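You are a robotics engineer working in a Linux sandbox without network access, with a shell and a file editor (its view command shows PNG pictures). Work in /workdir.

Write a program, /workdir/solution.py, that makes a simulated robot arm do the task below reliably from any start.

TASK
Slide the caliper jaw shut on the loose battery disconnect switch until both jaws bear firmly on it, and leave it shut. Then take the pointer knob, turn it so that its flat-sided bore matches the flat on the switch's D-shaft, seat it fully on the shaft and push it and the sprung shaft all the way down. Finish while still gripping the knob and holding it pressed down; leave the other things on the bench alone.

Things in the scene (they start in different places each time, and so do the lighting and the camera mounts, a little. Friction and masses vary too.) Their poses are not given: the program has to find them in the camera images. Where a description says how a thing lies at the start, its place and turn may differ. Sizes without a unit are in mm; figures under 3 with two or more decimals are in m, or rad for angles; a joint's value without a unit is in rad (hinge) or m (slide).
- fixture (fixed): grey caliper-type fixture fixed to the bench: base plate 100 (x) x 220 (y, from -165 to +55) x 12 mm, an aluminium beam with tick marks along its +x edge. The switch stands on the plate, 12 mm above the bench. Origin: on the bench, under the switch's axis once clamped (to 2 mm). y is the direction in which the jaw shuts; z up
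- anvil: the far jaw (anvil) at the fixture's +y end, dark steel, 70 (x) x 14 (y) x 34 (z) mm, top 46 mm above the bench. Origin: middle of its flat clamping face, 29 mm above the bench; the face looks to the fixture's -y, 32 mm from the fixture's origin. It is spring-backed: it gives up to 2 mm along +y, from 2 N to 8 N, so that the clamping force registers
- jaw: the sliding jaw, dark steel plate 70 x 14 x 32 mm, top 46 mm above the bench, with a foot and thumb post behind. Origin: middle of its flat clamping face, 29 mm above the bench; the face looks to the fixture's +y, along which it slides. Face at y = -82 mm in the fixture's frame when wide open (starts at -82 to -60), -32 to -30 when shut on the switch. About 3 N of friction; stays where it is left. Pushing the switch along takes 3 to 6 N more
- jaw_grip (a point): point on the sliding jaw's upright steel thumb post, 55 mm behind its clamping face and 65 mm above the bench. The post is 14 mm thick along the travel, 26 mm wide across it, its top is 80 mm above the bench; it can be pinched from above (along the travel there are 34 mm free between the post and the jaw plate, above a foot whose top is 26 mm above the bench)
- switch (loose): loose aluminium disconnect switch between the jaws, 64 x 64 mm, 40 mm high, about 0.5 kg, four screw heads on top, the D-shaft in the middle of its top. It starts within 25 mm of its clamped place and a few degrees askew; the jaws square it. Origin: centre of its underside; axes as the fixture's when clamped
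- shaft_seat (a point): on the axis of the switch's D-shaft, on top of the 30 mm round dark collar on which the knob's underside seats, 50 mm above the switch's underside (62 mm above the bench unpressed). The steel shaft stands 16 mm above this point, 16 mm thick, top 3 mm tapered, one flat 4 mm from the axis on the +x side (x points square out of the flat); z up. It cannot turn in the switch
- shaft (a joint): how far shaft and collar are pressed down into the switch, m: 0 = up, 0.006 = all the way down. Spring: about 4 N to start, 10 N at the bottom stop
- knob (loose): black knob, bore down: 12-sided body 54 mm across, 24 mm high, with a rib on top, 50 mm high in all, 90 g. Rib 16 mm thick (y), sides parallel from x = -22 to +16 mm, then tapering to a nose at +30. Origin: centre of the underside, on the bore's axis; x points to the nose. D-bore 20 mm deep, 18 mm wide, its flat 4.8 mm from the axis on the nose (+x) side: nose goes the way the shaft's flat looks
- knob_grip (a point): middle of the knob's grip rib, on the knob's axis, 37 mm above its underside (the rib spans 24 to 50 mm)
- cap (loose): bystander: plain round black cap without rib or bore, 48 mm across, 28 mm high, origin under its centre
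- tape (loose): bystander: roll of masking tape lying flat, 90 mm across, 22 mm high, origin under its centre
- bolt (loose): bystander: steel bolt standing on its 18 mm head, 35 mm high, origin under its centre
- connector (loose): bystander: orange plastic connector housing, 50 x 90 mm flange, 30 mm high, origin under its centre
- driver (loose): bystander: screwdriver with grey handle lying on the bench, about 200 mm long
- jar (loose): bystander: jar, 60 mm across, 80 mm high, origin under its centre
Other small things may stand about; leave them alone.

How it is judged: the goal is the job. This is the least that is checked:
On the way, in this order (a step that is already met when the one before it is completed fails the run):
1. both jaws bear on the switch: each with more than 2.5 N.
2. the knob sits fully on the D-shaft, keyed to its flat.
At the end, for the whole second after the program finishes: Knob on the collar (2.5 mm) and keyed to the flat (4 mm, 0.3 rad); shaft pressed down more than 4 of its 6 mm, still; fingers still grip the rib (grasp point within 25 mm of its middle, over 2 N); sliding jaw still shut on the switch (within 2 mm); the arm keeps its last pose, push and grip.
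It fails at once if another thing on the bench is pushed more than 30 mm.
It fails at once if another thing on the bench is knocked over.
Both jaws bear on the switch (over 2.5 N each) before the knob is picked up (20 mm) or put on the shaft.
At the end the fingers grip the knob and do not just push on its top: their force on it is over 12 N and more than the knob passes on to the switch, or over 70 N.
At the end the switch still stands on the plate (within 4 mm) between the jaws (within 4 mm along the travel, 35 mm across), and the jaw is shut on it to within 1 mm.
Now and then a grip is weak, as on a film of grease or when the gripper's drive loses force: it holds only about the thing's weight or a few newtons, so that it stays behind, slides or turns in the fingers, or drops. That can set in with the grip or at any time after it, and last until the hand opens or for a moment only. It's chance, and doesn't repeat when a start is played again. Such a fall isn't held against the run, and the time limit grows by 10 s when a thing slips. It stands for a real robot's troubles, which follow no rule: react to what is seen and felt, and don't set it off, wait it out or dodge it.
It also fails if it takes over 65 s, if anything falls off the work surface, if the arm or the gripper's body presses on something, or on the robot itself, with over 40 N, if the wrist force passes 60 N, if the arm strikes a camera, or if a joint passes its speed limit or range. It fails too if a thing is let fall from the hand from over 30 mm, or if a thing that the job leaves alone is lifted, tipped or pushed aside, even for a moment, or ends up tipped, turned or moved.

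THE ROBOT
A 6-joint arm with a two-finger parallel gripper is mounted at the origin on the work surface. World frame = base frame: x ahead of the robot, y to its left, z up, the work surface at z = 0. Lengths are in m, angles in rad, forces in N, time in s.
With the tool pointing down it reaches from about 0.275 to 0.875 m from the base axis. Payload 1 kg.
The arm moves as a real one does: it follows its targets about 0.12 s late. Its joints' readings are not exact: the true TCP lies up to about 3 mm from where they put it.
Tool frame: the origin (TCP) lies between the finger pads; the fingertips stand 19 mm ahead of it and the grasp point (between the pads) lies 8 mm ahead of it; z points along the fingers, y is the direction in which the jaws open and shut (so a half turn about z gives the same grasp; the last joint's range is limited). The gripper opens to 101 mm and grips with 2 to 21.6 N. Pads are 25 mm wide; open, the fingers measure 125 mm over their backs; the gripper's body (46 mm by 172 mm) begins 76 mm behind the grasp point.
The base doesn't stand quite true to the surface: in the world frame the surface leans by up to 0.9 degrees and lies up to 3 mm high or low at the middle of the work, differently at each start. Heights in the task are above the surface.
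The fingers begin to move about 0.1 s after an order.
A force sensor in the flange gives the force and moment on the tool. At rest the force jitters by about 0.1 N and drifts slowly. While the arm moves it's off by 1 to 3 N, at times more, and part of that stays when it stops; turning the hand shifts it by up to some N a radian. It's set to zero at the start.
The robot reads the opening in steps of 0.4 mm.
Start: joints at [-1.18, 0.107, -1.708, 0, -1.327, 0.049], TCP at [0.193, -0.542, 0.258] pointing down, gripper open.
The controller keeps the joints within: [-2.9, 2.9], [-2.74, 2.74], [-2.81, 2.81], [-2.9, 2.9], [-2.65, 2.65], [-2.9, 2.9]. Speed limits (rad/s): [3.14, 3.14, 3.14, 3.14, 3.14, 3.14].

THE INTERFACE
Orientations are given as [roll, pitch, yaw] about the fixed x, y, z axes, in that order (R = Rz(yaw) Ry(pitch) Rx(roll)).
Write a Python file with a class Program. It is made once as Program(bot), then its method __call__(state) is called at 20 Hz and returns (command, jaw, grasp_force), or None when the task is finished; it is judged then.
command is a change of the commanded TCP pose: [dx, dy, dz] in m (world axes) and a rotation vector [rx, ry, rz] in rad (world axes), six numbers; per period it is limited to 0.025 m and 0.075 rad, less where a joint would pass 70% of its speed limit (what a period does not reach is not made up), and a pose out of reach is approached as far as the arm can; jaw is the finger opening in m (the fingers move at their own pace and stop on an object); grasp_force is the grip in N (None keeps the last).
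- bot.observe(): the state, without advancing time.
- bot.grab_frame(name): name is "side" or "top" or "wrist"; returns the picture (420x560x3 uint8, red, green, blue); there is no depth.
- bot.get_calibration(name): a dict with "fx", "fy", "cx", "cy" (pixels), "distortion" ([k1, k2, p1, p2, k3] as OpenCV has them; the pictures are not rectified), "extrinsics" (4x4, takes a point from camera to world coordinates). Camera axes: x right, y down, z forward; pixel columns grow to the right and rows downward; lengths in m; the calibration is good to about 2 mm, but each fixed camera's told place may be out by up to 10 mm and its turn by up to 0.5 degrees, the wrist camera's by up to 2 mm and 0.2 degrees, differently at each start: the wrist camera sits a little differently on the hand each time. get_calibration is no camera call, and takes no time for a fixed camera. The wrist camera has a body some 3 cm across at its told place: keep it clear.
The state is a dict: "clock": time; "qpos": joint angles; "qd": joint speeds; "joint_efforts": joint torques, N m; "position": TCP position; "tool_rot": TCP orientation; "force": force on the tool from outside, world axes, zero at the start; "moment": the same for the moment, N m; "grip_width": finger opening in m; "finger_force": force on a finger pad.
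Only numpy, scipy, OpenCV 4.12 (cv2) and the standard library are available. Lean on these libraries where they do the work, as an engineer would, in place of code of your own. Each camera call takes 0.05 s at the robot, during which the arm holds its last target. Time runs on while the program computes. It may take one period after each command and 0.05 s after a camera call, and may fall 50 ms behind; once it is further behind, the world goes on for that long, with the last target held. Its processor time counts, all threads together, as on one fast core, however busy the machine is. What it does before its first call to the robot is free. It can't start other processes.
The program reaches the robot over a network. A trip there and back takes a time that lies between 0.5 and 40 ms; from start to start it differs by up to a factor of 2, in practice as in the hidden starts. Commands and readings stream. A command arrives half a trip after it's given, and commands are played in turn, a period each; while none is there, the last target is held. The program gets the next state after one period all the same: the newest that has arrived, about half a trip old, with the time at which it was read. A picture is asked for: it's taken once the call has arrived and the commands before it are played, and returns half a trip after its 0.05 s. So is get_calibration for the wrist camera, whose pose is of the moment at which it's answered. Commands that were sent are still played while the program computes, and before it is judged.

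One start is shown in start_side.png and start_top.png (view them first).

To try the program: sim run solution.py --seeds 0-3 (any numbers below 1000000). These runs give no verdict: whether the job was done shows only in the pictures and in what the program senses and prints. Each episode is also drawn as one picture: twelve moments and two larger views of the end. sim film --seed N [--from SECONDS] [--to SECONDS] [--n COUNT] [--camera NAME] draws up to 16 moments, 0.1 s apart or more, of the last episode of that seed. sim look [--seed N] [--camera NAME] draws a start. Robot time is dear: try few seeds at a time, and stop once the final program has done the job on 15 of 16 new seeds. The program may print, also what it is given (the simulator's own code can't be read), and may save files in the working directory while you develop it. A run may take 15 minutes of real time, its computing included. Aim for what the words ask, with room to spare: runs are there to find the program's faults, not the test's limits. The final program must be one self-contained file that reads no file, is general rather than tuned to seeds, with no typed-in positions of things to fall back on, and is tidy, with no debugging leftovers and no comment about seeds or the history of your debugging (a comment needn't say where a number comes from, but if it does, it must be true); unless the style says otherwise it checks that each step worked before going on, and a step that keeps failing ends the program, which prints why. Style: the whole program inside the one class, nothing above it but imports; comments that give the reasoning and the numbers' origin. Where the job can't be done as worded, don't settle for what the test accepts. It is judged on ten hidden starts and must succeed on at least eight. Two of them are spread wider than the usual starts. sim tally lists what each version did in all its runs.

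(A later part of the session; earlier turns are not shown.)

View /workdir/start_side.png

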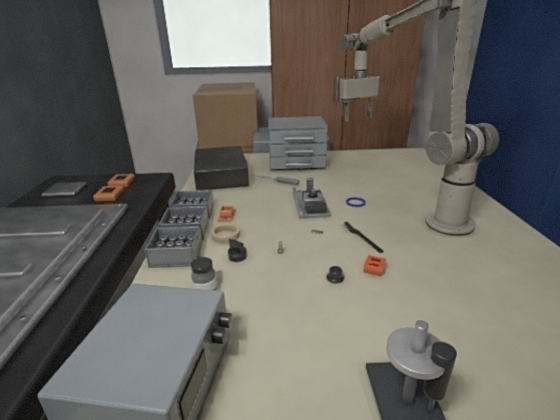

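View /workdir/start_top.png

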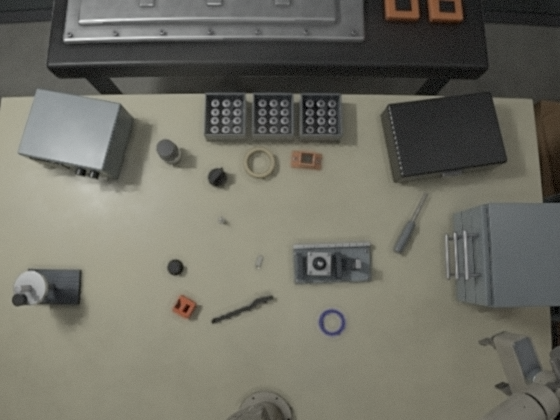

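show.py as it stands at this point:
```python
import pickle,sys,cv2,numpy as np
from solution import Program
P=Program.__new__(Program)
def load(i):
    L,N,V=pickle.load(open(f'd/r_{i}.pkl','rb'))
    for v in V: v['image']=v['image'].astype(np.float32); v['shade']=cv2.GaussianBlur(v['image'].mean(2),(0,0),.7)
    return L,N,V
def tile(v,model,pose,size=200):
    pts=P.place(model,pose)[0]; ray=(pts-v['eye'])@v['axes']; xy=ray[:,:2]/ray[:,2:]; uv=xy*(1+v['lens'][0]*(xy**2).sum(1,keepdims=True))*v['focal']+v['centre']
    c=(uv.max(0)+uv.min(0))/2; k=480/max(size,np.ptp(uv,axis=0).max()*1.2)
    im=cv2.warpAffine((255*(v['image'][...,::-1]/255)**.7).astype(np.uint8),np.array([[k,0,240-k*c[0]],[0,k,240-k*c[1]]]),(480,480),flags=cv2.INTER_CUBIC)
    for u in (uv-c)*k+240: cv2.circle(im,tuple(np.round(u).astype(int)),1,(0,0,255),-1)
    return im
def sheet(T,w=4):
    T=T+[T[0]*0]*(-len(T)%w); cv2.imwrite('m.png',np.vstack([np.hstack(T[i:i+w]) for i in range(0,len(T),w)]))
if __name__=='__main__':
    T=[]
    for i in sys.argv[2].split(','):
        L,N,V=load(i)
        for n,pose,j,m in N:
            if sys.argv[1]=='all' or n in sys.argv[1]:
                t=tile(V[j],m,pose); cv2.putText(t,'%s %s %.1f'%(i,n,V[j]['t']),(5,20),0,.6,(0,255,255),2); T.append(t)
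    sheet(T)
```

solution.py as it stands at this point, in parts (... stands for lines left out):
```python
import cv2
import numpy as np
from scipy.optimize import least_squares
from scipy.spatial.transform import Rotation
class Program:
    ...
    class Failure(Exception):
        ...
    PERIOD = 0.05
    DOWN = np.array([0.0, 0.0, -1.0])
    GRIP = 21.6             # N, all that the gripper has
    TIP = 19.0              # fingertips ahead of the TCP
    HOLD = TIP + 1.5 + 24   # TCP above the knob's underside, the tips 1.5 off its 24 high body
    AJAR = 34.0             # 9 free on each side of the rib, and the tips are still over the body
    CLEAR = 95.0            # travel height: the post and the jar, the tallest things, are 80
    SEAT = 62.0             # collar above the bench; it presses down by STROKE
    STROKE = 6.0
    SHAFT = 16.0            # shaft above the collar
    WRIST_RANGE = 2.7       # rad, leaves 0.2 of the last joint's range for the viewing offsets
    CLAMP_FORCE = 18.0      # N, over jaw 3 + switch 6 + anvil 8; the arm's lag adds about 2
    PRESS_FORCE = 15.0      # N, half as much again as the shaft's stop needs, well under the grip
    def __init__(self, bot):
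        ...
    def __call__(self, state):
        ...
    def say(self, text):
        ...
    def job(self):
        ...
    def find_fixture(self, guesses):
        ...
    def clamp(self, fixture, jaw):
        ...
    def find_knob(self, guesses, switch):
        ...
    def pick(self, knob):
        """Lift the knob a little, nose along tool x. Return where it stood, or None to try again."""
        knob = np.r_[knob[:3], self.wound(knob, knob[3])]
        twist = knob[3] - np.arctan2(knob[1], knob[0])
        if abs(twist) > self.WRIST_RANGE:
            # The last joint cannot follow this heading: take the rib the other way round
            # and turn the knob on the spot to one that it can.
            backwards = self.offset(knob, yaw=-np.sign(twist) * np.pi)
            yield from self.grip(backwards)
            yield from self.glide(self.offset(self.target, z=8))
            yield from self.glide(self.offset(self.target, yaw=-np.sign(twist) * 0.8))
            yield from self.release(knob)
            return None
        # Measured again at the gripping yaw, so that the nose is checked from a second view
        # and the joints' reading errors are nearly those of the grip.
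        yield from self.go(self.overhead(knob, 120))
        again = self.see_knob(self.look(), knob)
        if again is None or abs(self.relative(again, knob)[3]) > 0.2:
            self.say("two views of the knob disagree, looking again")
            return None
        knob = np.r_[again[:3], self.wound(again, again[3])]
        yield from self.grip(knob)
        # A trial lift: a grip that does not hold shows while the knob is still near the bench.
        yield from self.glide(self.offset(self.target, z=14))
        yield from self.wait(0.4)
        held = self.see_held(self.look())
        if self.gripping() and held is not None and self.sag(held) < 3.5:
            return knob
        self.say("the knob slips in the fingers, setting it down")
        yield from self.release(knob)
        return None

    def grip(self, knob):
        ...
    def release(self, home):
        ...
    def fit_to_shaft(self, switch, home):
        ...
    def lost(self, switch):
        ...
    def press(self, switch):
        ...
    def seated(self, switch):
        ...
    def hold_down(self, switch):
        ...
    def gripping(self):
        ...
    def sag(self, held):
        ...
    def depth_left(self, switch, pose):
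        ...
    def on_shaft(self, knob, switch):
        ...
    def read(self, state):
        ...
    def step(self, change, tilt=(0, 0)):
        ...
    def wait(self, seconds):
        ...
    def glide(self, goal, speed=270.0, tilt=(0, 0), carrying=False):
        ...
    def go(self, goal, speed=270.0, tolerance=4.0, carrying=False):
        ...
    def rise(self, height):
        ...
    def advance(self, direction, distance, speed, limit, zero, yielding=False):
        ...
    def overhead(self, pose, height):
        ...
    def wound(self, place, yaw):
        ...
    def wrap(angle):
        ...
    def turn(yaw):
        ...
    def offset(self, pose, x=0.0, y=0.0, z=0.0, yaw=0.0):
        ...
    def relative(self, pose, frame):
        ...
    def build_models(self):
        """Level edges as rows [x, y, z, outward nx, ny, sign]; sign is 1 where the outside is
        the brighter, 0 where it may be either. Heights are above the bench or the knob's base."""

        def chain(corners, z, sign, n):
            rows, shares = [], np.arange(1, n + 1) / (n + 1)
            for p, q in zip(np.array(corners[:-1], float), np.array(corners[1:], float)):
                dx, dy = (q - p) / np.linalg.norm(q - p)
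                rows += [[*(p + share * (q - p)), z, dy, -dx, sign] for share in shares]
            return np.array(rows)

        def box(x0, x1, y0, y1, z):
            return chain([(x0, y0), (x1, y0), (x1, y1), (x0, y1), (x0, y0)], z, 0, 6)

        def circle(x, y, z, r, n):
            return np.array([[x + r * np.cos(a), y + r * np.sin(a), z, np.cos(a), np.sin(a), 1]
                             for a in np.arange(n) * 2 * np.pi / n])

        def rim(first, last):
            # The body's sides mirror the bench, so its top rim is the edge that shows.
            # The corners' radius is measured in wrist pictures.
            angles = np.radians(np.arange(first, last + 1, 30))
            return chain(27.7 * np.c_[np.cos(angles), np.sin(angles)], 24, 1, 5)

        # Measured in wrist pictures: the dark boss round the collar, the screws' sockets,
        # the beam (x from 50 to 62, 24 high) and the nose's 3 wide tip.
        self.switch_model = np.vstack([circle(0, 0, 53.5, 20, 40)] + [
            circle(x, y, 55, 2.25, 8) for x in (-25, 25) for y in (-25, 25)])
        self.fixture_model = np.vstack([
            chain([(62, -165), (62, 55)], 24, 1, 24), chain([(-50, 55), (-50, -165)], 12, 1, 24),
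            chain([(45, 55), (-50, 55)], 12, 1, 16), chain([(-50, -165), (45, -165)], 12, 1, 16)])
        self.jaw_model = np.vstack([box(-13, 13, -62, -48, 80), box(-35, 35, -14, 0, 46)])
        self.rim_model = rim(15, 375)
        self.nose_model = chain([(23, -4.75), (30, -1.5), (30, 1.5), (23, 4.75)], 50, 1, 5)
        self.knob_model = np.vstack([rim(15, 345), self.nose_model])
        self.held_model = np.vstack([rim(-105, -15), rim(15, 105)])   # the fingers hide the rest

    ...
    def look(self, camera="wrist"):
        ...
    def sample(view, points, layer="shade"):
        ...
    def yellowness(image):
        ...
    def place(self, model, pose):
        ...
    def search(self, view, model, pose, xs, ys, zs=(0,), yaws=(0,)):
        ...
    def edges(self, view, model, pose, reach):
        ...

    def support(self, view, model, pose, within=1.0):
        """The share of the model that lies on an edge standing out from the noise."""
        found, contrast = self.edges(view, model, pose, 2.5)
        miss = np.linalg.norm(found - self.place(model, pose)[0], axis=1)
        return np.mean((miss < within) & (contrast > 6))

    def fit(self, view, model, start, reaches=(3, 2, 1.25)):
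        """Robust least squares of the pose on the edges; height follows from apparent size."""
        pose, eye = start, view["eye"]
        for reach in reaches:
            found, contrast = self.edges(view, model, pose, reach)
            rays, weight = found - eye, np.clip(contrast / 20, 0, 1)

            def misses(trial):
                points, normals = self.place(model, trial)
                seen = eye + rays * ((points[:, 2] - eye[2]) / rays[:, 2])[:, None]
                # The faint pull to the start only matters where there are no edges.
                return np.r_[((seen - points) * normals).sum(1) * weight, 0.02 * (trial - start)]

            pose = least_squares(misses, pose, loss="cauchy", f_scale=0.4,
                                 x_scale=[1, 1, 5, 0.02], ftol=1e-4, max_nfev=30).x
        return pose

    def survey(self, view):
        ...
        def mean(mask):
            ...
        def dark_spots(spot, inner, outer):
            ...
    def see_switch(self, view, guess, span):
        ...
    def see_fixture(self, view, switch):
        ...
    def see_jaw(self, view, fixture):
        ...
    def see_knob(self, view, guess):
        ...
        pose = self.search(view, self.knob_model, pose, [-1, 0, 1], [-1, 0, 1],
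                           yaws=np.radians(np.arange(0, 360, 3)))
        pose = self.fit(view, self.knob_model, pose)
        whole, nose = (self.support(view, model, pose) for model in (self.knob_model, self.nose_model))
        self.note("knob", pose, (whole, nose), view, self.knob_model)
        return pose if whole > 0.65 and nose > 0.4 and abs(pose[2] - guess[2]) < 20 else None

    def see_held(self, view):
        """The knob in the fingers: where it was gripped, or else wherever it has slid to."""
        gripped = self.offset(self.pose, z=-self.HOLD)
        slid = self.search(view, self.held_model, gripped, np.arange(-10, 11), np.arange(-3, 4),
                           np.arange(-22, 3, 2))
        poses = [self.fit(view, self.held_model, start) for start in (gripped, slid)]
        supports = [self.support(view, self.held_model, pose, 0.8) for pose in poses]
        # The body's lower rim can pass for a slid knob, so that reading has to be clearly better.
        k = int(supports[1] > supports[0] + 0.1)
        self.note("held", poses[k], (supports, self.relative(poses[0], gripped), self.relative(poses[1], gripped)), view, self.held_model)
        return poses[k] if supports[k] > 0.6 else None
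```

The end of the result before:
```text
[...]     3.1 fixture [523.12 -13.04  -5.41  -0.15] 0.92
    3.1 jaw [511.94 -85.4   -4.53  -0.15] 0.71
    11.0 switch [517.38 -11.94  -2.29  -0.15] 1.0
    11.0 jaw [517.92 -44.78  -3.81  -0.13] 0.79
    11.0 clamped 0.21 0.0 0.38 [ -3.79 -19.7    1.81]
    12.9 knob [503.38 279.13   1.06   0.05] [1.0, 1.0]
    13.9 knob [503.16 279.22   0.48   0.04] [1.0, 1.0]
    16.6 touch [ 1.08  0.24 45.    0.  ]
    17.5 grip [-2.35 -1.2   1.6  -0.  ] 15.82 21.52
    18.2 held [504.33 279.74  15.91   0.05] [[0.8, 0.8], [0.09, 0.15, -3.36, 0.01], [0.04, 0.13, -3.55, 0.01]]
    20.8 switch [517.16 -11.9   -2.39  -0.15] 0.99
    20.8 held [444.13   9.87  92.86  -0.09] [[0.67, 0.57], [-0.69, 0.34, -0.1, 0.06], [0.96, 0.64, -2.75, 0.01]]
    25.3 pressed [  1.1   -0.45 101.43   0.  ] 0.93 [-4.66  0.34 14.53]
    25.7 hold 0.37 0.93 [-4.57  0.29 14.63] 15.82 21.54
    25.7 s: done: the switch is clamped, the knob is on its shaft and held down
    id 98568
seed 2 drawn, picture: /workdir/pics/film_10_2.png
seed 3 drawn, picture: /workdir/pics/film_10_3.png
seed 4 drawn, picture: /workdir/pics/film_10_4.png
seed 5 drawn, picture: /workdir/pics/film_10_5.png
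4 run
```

```bash
cd /workdir; cat > ins.py <<'E'
from show import *
np.set_printoptions(precision=1,suppress=True,linewidth=200)
for i in sys.argv[1].split(','):
    L,N,V=load(i); sw=[n[1] for n in N if n[0]=='switch'][-1]; t0=[V[n[2]]['t'] for n in N if n[0]=='switch'][-1]
    R=[(p[2]-sw[2]-100.5,*(P.turn(sw[3]).T@st['force']),*P.relative(p,sw)[:2]) for st,t,p in L if st['clock']>t0 and np.hypot(*(p-sw)[:2])<6]
    R=np.array(R); z=R[(R[:,0]>24)&(R[:,0]<28)][:,1:4].mean(0); print(i)
    for k,n in enumerate(['fx','fy','fz','x ','y ']):
        print('  ',n,np.array([R[(R[:,0]>a-2)&(R[:,0]<=a)][:,1+k].mean()-(z[k] if k<3 else 0) for a in range(26,0,-2)]))
E
python3 ins.py 91833,67103,1617,98568; python3 show.py held,fixture 91833,67103,1617,98568
```

View /workdir/m.png

```text
91833
   fx [ 0.2  0.3  0.2  0.4  0.   0.2  0.2  0.  -0.2 -0.1 -0.6 -1.2 -3.1]
   fy [ 0.4  0.1  0.  -0.  -0.2  0.   0.1  0.2 -0.1 -0.  -0.5 -0.5 -1.1]
   fz [ 0.4  0.1  0.3  0.3  0.4  0.5  0.  -0.2  0.4  1.8  5.   6.9 12. ]
   x  [-1.2 -1.3 -1.4 -1.5 -1.5 -1.5 -1.5 -1.5 -1.5 -1.  -0.1 -0.1  0.1]
   y  [-0.5 -0.6 -0.6 -0.6 -0.6 -0.6 -0.6 -0.6 -0.6 -0.5 -0.3 -0.3 -0.2]
67103
   fx [ 0.3  0.3  0.2  0.2  0.1  0.3  0.3  0.3  0.3  0.4 -0.6 -1.4 -1.8]
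   fy [-0.  -0.4 -0.4 -0.1 -0.2  0.3 -0.1  0.  -0.1 -0.4 -0.2 -0.  -0.2]
   fz [0.1 0.  0.1 0.5 0.  0.2 0.2 0.2 0.1 0.2 3.  5.7 8. ]
   x  [-0.2 -0.4 -0.5 -0.6 -0.5 -0.6 -0.6 -0.6 -0.6 -0.6  0.1  0.4  0.4]
   y  [-0.8 -0.8 -0.8 -0.7 -0.8 -0.8 -0.8 -0.8 -0.8 -0.8 -1.  -1.1 -1.1]
1617
   fx [ 0.   0.   0.2 -0.  -0.1  0.4  0.   0.  -0.1 -0.4 -1.1 -1.3 -3. ]
   fy [-0.2 -0.2 -0.3 -0.1 -0.1 -0.3 -0.4 -0.3 -0.   0.1 -0.5 -0.5 -0.3]
   fz [ 0.  -0.2  0.1  0.2 -0.3 -0.   0.2  0.1  0.1  1.8  5.1  7.4 12.1]
   x  [0.5 0.4 0.3 0.3 0.3 0.3 0.3 0.3 0.3 0.8 1.5 1.5 1.9]
   y  [-1.  -1.1 -1.1 -1.1 -1.1 -1.1 -1.1 -1.1 -1.1 -1.  -0.9 -0.9 -0.8]
98568
   fx [ 0.1 -0.1  0.1  0.2  0.2 -0.   0.  -0.   0.1 -0.8 -1.9 -2.5 -4. ]
   fy [-0.2 -0.2  0.3  0.1 -0.  -0.2  0.  -0.1 -0.4 -0.5 -0.5 -0.3 -0.3]
   fz [ 0.2  0.3  0.4  0.4  0.3  0.5  0.6  0.3  0.3  3.1  5.9  7.6 12.9]
   x  [1.5 1.2 0.9 0.8 0.7 0.7 0.7 0.7 0.7 0.9 1.  1.  1.1]
   y  [-0.3 -0.3 -0.4 -0.5 -0.5 -0.5 -0.5 -0.5 -0.5 -0.5 -0.5 -0.5 -0.5]
```

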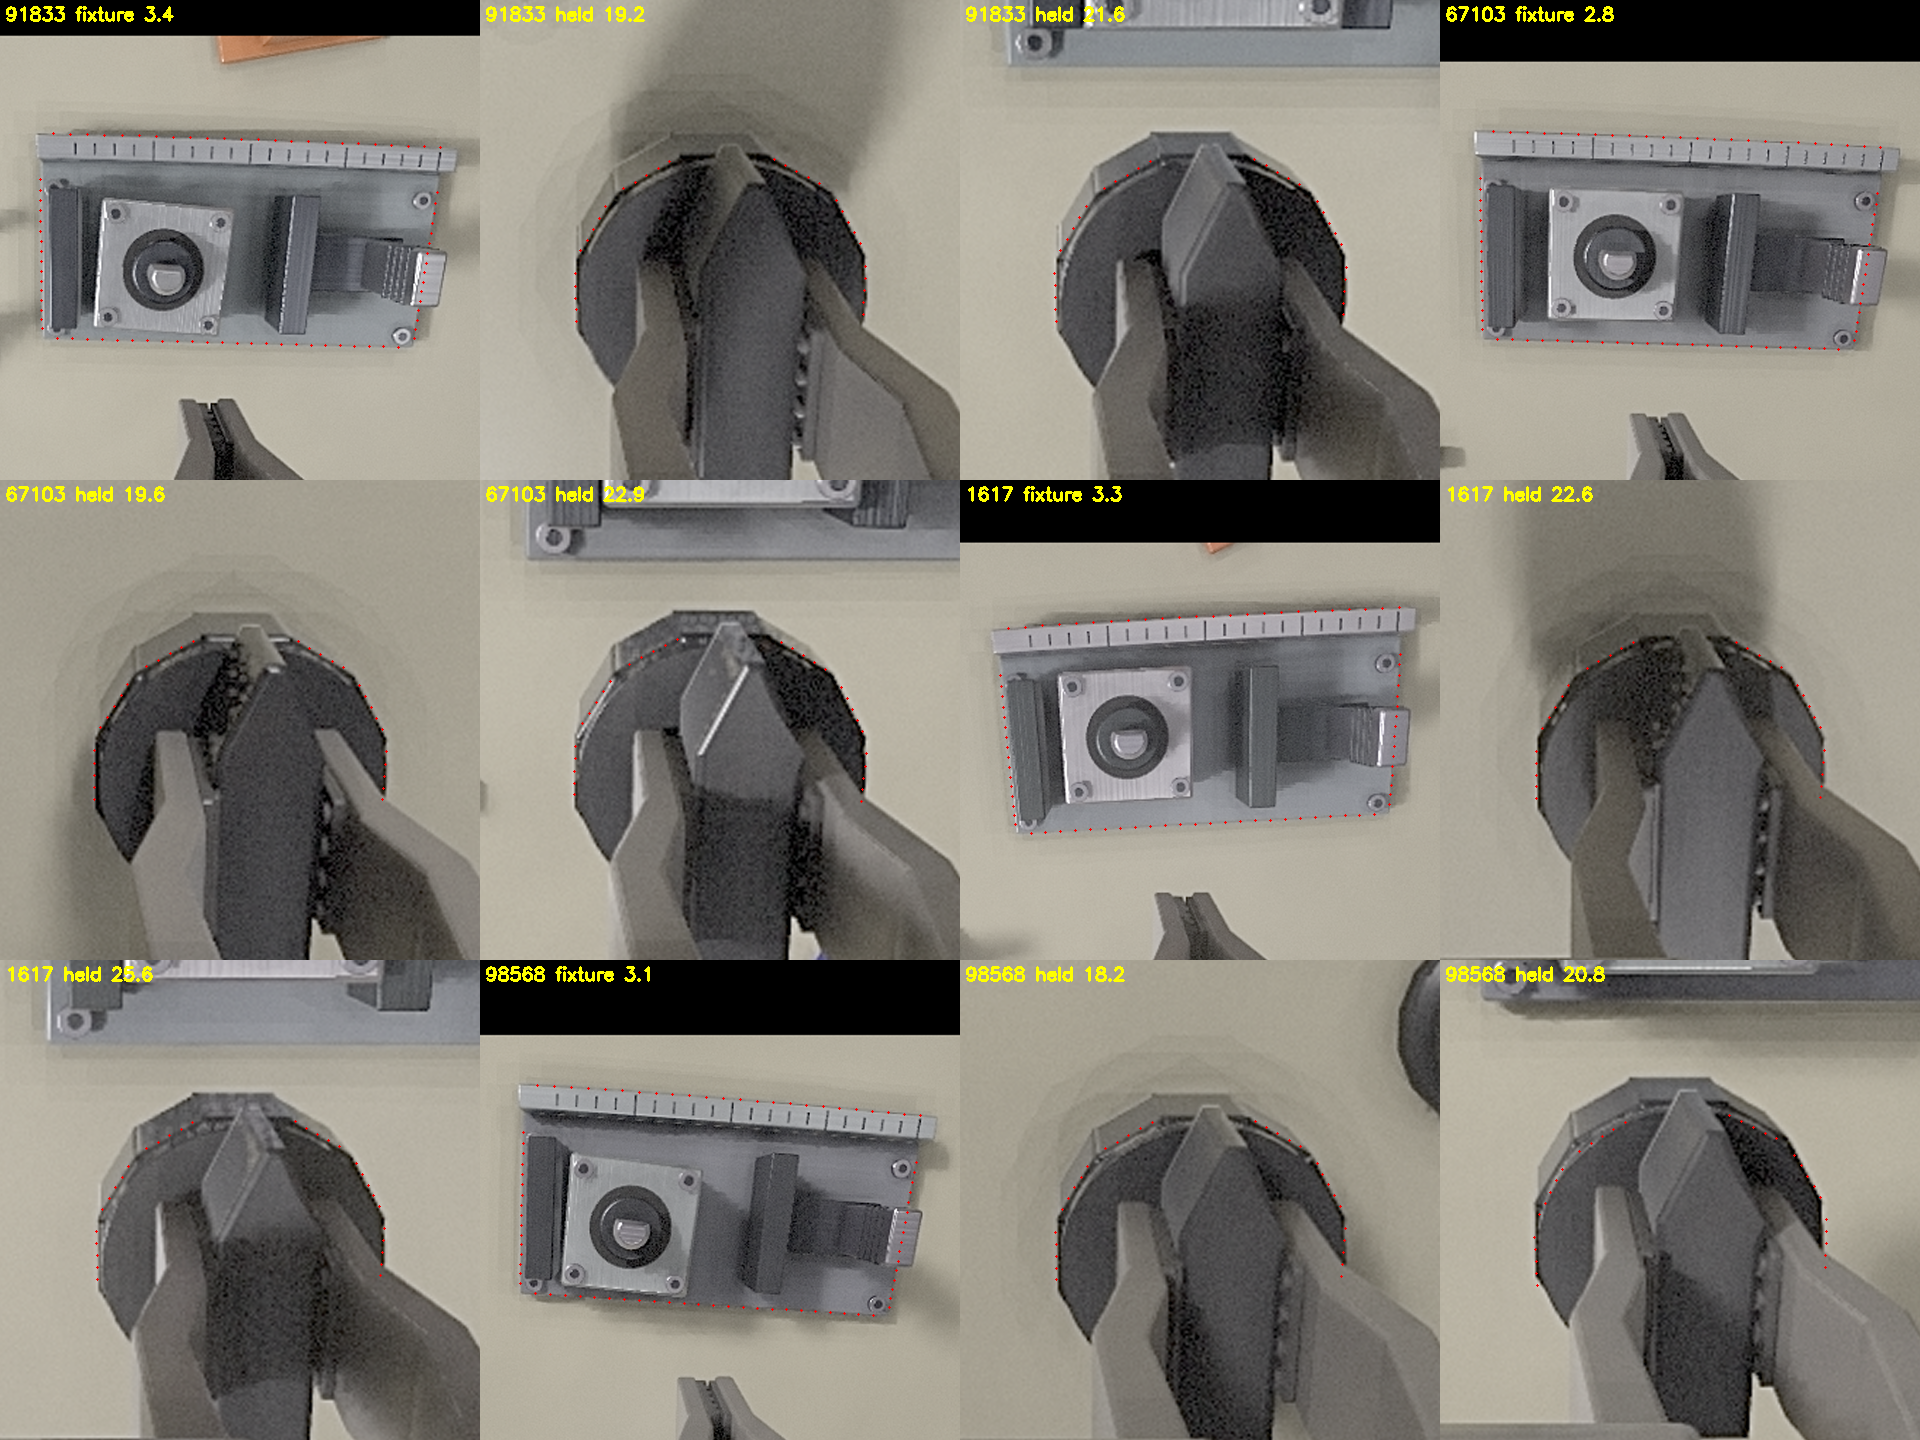

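```bash
cd /workdir; python3 - <<'E'
s=open('solution.py').read()
s=s.replace("""        def rim(first, last):
            # The body's sides mirror the bench, so its top rim is the edge that shows.
            # The corners' radius is measured in wrist pictures.
            angles = np.radians(np.arange(first, last + 1, 30))
            return chain(27.7 * np.c_[np.cos(angles), np.sin(angles)], 24, 1, 5)
""","""        def rim(first, last, z=24):
            # The 12-sided body between two corners; their radius is measured in wrist pictures.
            angles = np.radians(np.arange(first, last + 1, 30))
            return chain(27.55 * np.c_[np.cos(angles), np.sin(angles)], z, 1, 5)
""")
s=s.replace("""        self.held_model = np.vstack([rim(-105, -15), rim(15, 105)])   # the fingers hide the rest
""","""        # In the hand the fingers hide the back half. The sides that face the camera mirror the
        # bench a little, so both their rims show.
        self.held_model = np.vstack([rim(-105, -15), rim(15, 135), rim(-45, 75, 0)])
""")
s=s.replace("def fit(self, view, model, start, reaches=(3, 2, 1.25)):","def fit(self, view, model, start, reaches=(3, 2, 1.25), keep_yaw=False):")
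s=s.replace("""        pose, eye = start, view["eye"]
""","""        pose, eye = start, view["eye"]
        # The faint pull to the start only matters where there are no edges.
        pull = np.array([0.02, 0.02, 0.02, 300 if keep_yaw else 0.02])
""")
s=s.replace("""                # The faint pull to the start only matters where there are no edges.
                return np.r_[((seen - points) * normals).sum(1) * weight, 0.02 * (trial - start)]

            pose = least_squares(misses, pose, loss="cauchy", f_scale=0.4,
                                 x_scale=[1, 1, 5, 0.02], ftol=1e-4, max_nfev=30).x
""","""                return np.r_[((seen - points) * normals).sum(1) * weight, pull * (trial - start)]

            pose = least_squares(misses, pose, loss="soft_l1", f_scale=0.2,
                                 x_scale=[1, 1, 5, 0.02], ftol=1e-4, max_nfev=30).x
""")
a=s.index("    def see_held")
s=s[:a]+'''    def see_held(self, view):
        """The knob in the fingers, which may have slid along or down the pads but cannot yaw."""
        pose = self.search(view, self.held_model, self.offset(self.pose, z=-self.HOLD),
                           np.arange(-10, 11), np.arange(-4, 5), np.arange(-22, 5, 2))
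        pose = self.fit(view, self.held_model, pose, (2, 1.25), keep_yaw=True)
        self.note("held", pose, (self.support(view, self.held_model, pose), self.relative(pose, self.offset(self.pose, z=-self.HOLD))), view, self.held_model)
        return pose if self.support(view, self.held_model, pose) > 0.55 else None
'''
open('solution.py','w').write(s)
E
cat > re.py.txt <<'E'
from show import *
import glob
np.set_printoptions(precision=2,suppress=True,linewidth=200)
P.build_models(); T=[]
def note(n,pose,x,v,m): print('  ',n,pose,x); T.append(tile(v,m,pose))
P.note=note
for f in sorted(glob.glob('d/r_*')):
    L,N,V=load(f[4:-4]); print(f)
    for n,pose,j,m in N:
        if n not in sys.argv[1]: continue
        P.pose=V[j]['pose']
        if n=='held': P.see_held(V[j])
        if n=='knob': P.see_knob(V[j],pose*[1,1,0,0]+[10,10,0,0]); print('     was',pose)
        if n=='switch': P.see_switch(V[j],pose+[3,3,0,0],10); print('     was',pose)
sheet(T[:16])
E
mv re.py.txt redo.py; python3 redo.py knob,switch;  python3 redo.py held
```

View /workdir/m.png

```text
d/r_1617.pkl
   switch [608.97 -60.42   0.66  -0.3 ] 0.9722222222222222
     was [608.97 -60.42   0.56  -0.3 ]
   switch [612.4  -49.24   0.71  -0.29] 0.9583333333333334
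     was [612.41 -49.08   0.53  -0.29]
   knob [513.39 127.9    1.28   4.49] (np.float64(0.9714285714285714), np.float64(1.0))
     was [513.42 127.88   0.3    4.49]
   knob [514.84 127.09   1.56   4.48] (np.float64(1.0), np.float64(1.0))
     was [514.85 127.04   0.55  -1.8 ]
   switch [612.42 -49.06   0.51  -0.29] 0.9861111111111112
     was [612.41 -49.08   0.53  -0.29]
d/r_67103.pkl
   switch [ 470.41 -116.46   -4.1     0.06] 0.9722222222222222
     was [ 470.42 -116.45   -4.08    0.06]
   switch [469.57 -99.07  -3.77   0.06] 0.9722222222222222
     was [469.38 -99.01  -3.63   0.06]
   knob [517.36 203.21  -0.84   1.79] (np.float64(1.0), np.float64(1.0))
     was [517.34 203.27  -1.92   1.79]
   knob [517.14 201.47  -1.43   1.79] (np.float64(1.0), np.float64(1.0))
     was [517.13 201.48  -2.63   1.79]
   switch [469.39 -99.    -3.58   0.06] 0.9861111111111112
     was [469.38 -99.01  -3.63   0.06]
d/r_91833.pkl
   switch [598.53 -17.22  -1.64  -0.34] 0.9722222222222222
     was [598.56 -17.25  -1.59  -0.34]
   switch [601.36  -6.82  -1.32  -0.29] 0.9583333333333334
     was [601.17  -6.93  -1.53  -0.29]
   knob [584.36 137.49   0.39   5.04] (np.float64(0.9714285714285714), np.float64(1.0))
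     was [584.32 137.44  -0.66   5.04]
   knob [585.91 138.83   0.35   5.05] (np.float64(1.0), np.float64(1.0))
     was [585.94 138.82  -0.65  -1.24]
   switch [601.16  -6.91  -1.45  -0.29] 0.9722222222222222
     was [601.17  -6.93  -1.53  -0.29]
d/r_98568.pkl
   switch [516.58 -18.6   -2.68  -0.19] 0.9861111111111112
     was [516.57 -18.58  -2.65  -0.19]
   switch [517.38 -11.94  -2.2   -0.15] 1.0
     was [517.16 -11.9   -2.39  -0.15]
   knob [503.32 279.11   2.08   0.05] (np.float64(1.0), np.float64(1.0))
     was [503.38 279.13   1.06   0.05]
   knob [503.14 279.22   1.43   0.04] (np.float64(1.0), np.float64(1.0))
     was [503.16 279.22   0.48   0.04]
   switch [517.16 -11.89  -2.37  -0.15] 0.9861111111111112
     was [517.16 -11.9   -2.39  -0.15]
d/r_1617.pkl
   held [515.97 126.64  16.54  -1.8 ] (np.float64(0.6545454545454545), array([ 0.73,  0.08, -2.26,  0.  ]))
   held [542.52 -17.23  93.55  -0.29] (np.float64(0.8545454545454545), array([-0.6 ,  0.88, -1.56,  0.  ]))
d/r_67103.pkl
   held [516.43 201.9   14.39   1.79] (np.float64(0.6), array([0.52, 1.96, 0.  , 0.  ]))
   held [394.81 -92.65  91.3    0.06] (np.float64(0.7818181818181819), array([ 0.48,  0.43, -0.31, -0.  ]))
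d/r_91833.pkl
   held [587.28 138.51  15.23  -1.24] (np.float64(0.7454545454545455), array([ 0.91, -0.41, -2.  ,  0.  ]))
   held [533.21  24.46  93.13  -0.29] (np.float64(0.8), array([ 0.64,  0.4 , -1.27,  0.  ]))
d/r_98568.pkl
   held [503.24 279.26  17.39   0.04] (np.float64(0.6727272727272727), array([-1.02, -0.29, -1.88,  0.  ]))
   held [444.9    9.77  91.61  -0.15] (np.float64(0.8), array([ 0.08,  0.35, -1.35,  0.  ]))
```

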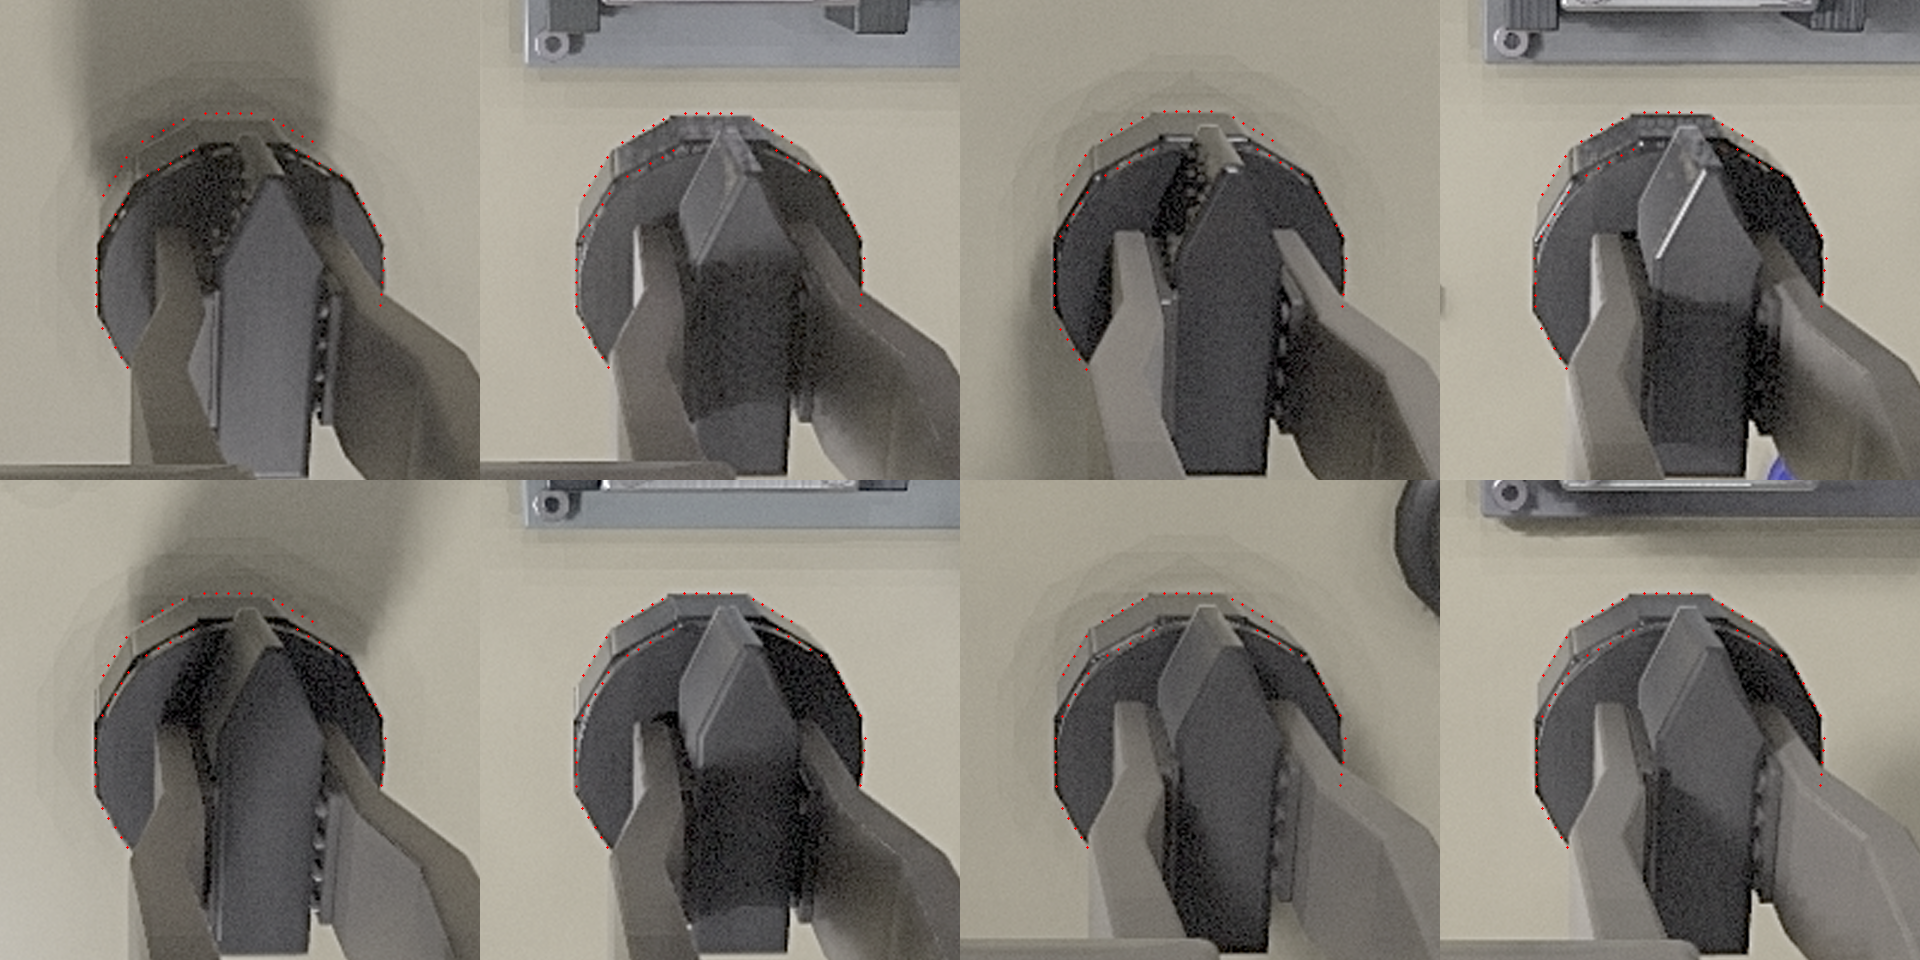

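```bash
cd /workdir; sed -i 's/rim(-45, 75, 0)\])/rim(-45, 75, 2.5)])/; s/self.held_model, pose) > 0.55/self.held_model, pose) > 0.45/; s/# bench a little, so both their rims show./# bench a little, so both their rims show, the lower one above its bevel (measured)./; s/self.sag(held) < 3.5/self.sag(held) < 4/' solution.py; python3 redo.py held
inj(){ (cat solution.py; echo "VERB=0"; cat wrap.txt; echo; echo "_B2=Program"; echo "class Program(_B2):"; cat) > inj.py; sim run inj.py --seeds $1 | grep -v -E "switch \[|jaw \[|fixture \["; }
inj 6 <<'E'
    n=0
    def fit_to_shaft(s,sw,home):
        g=super().fit_to_shaft(sw,home); s.n+=1; k=0
        while True:
            try: c=next(g)
            except StopIteration as e: return e.value
            k+=1
            if s.n==1 and k==30: s.opening=24
            if s.n==1 and k==35: s.opening=0
            yield c
E
inj 7 <<'E'
    n=0
    def see_held(s,v):
        p=super().see_held(v); s.n+=1
        return s.offset(p,x=5) if s.n==2 else p
E
inj 8 <<'E'
    n=0
    def pick(s,k):
        s.n+=1; s.WRIST_RANGE=0.5 if s.n==1 else 2.7
        return (yield from super().pick(k))
    def hold_down(s,sw):
        g=s.gripping; c=[0]
        def f():
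            c[0]+=1; return c[0]>1 and g()
        s.gripping=f
        yield from super().hold_down(sw)
E
```

```text
d/r_1617.pkl
   held [515.98 126.55  16.36  -1.8 ] (np.float64(0.7818181818181819), array([ 0.81,  0.11, -2.44,  0.  ]))
   held [542.96 -17.2   93.57  -0.29] (np.float64(0.8909090909090909), array([-0.18,  1.03, -1.54,  0.  ]))
d/r_67103.pkl
   held [516.2  202.38  14.06   1.79] (np.float64(0.8545454545454545), array([ 1.03,  2.07, -0.32,  0.  ]))
   held [395.23 -92.45  91.31   0.06] (np.float64(0.8181818181818182), array([ 0.92,  0.61, -0.3 , -0.  ]))
d/r_91833.pkl
   held [587.46 138.28  15.46  -1.24] (np.float64(0.8545454545454545), array([ 1.19, -0.32, -1.77,  0.  ]))
   held [533.85  24.5   93.51  -0.29] (np.float64(0.8363636363636363), array([ 1.25,  0.62, -0.9 ,  0.  ]))
d/r_98568.pkl
   held [503.69 279.53  17.55   0.04] (np.float64(0.7272727272727273), array([-0.55, -0.03, -1.72, -0.  ]))
   held [445.52   9.91  91.85  -0.15] (np.float64(0.7454545454545455), array([ 0.67,  0.58, -1.12,  0.  ]))
seed 6: ran (52.36 s, 1.6 s of it while the program computed)
  peaks (forces smoothed over 0.04 s; joint_speed as a share of its limit): {'wrist_N': 19.27, 'joint_speed': 0.48}
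  printed:
    11.5 clamped 0.05 -0.0 0.05 [  0.41 -19.53  -3.23]
    13.7 knob [635.77 318.52   3.37   2.13] [0.99, 1.0]
    16.9 knob [636.44 317.19   2.74   2.13] [0.97, 1.0]
    20.0 touch [-0.49 -1.29 41.97 -0.  ]
    20.9 grip [ 0.51  2.61  1.41 -0.  ] 15.82 21.54
    21.6 held [636.25 318.32  20.03   2.13] [0.75, [1.33, 0.56, 1.38, -0.0]]
    23.7 s: the knob has dropped out of the fingers
    25.1 knob [540.93 121.5    5.97   4.95] [0.2, 0.33]
    33.6 knob [622.61 211.6    2.62   1.6 ] [0.94, 0.73]
    37.4 knob [622.05 209.59   2.42   7.89] [0.97, 0.93]
    40.3 touch [ 0.03 -0.78 42.3  -0.  ]
    41.2 grip [-0.54  2.16  1.54 -0.  ] 15.82 21.51
    41.9 held [622.13 210.94  19.3    1.61] [0.8, [1.18, 0.95, 0.52, -0.0]]
    45.1 held [533.35 -81.97  99.24  -0.09] [0.93, [1.8, 0.45, 1.12, 0.0]]
    50.6 pressed [-0.   -0.58 98.8   0.  ] -1.7 [-3.06  1.46 13.9 ]
    51.0 hold 1.16 -1.69 [-2.81  1.33 13.84] 15.82 21.55
    51.0 s: done: the switch is clamped, the knob is on its shaft and held down
    id 79430
seed 6 drawn, picture: /workdir/pics/film_11_6.png
1 run
seed 7: ran (33.42 s, 0.83 s of it while the program computed)
  peaks (forces smoothed over 0.04 s; joint_speed as a share of its limit): {'wrist_N': 19.5, 'joint_speed': 0.5}
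  printed:
    11.2 clamped -0.23 0.0 0.43 [ -4.4  -19.18   4.9 ]
    13.1 knob [449.73 346.17   5.2    1.29] [0.99, 1.0]
    15.4 knob [448.73 343.89   4.91   1.29] [1.0, 1.0]
    18.4 touch [ 1.09 -1.13 42.49 -0.  ]
    19.2 grip [-2.3   1.78  1.69 -0.  ] 15.82 21.56
    19.9 held [448.   346.32  20.36   1.29] [0.78, [1.18, 2.19, -0.78, 0.0]]
    22.9 held [441.73 110.79  97.14  -0.19] [0.87, [2.31, 1.47, -0.23, 0.0]]
    25.9 pressed [ -8.52  -2.07 108.12  -0.  ] 7.62 [0.94 0.12 0.56]
    26.3 hold 14.79 7.62 [ 1.48 -0.04  0.21] 15.82 21.56
    26.3 s: the grip is weak or has slid, gripping again on the shaft
    28.9 touch [ 0.57  0.46 41.33  0.  ]
    29.8 grip [-1.09 -0.94  1.68 -0.  ] 15.82 21.78
    31.7 pressed [-7.07 -1.56 98.83  0.  ] -1.67 [-4.98 -0.78 14.16]
    32.1 hold 0.73 -1.67 [-5.1  -0.61 14.27] 15.82 21.69
    32.1 s: done: the switch is clamped, the knob is on its shaft and held down
    id 48102
seed 7 drawn, picture: /workdir/pics/film_12_7.png
1 run
seed 8: ran (46.44 s, 0.72 s of it while the program computed)
  peaks (forces smoothed over 0.04 s; joint_speed as a share of its limit): {'wrist_N': 20.7, 'joint_speed': 0.54}
  printed:
    10.7 clamped 1.34 0.0 0.42 [  3.7  -19.74  -7.09]
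    12.8 knob [619.41 276.54  -1.32   4.23] [0.97, 0.87]
    16.1 touch [ 1.45 -1.02 42.59  0.  ]
    17.0 grip [-1.99  1.61  1.68 -0.  ] 15.82 21.55
    21.5 knob [609.33 271.29  -1.32   5.02] [0.97, 1.0]
    25.7 knob [610.77 274.52  -0.96  -1.25] [1.0, 1.0]
    28.7 touch [-0.13  1.14 42.33  0.  ]
    29.5 grip [ 0.26 -2.65  1.61 -0.  ] 15.82 21.59
    30.2 held [612.81 274.4   15.17  -1.25] [0.85, [0.88, 1.14, -0.1, 0.0]]
    33.3 held [381.68 -28.33  95.32   0.2 ] [0.85, [0.21, 1.42, -0.41, 0.0]]
    38.8 pressed [  1.33  -1.74 100.1    0.  ] -0.4 [-4.26  0.6  15.68]
    39.2 hold -0.56 -0.4 [-4.39  0.67 15.56] 15.82 21.59
    39.2 s: the grip is weak or has slid, gripping again on the shaft
    41.8 touch [ 0.97 -0.33 41.79  0.  ]
    42.7 grip [-2.73  1.    1.23 -0.  ] 15.82 22.08
    44.7 pressed [ 3.33 -1.75 98.69  0.  ] -1.81 [-4.13  1.6  13.93]
    45.1 hold 1.08 -1.81 [-3.98  1.45 13.92] 15.82 25.53
    45.1 s: done: the switch is clamped, the knob is on its shaft and held down
    id 78018
seed 8 drawn, picture: /workdir/pics/film_13_8.png
1 run
```

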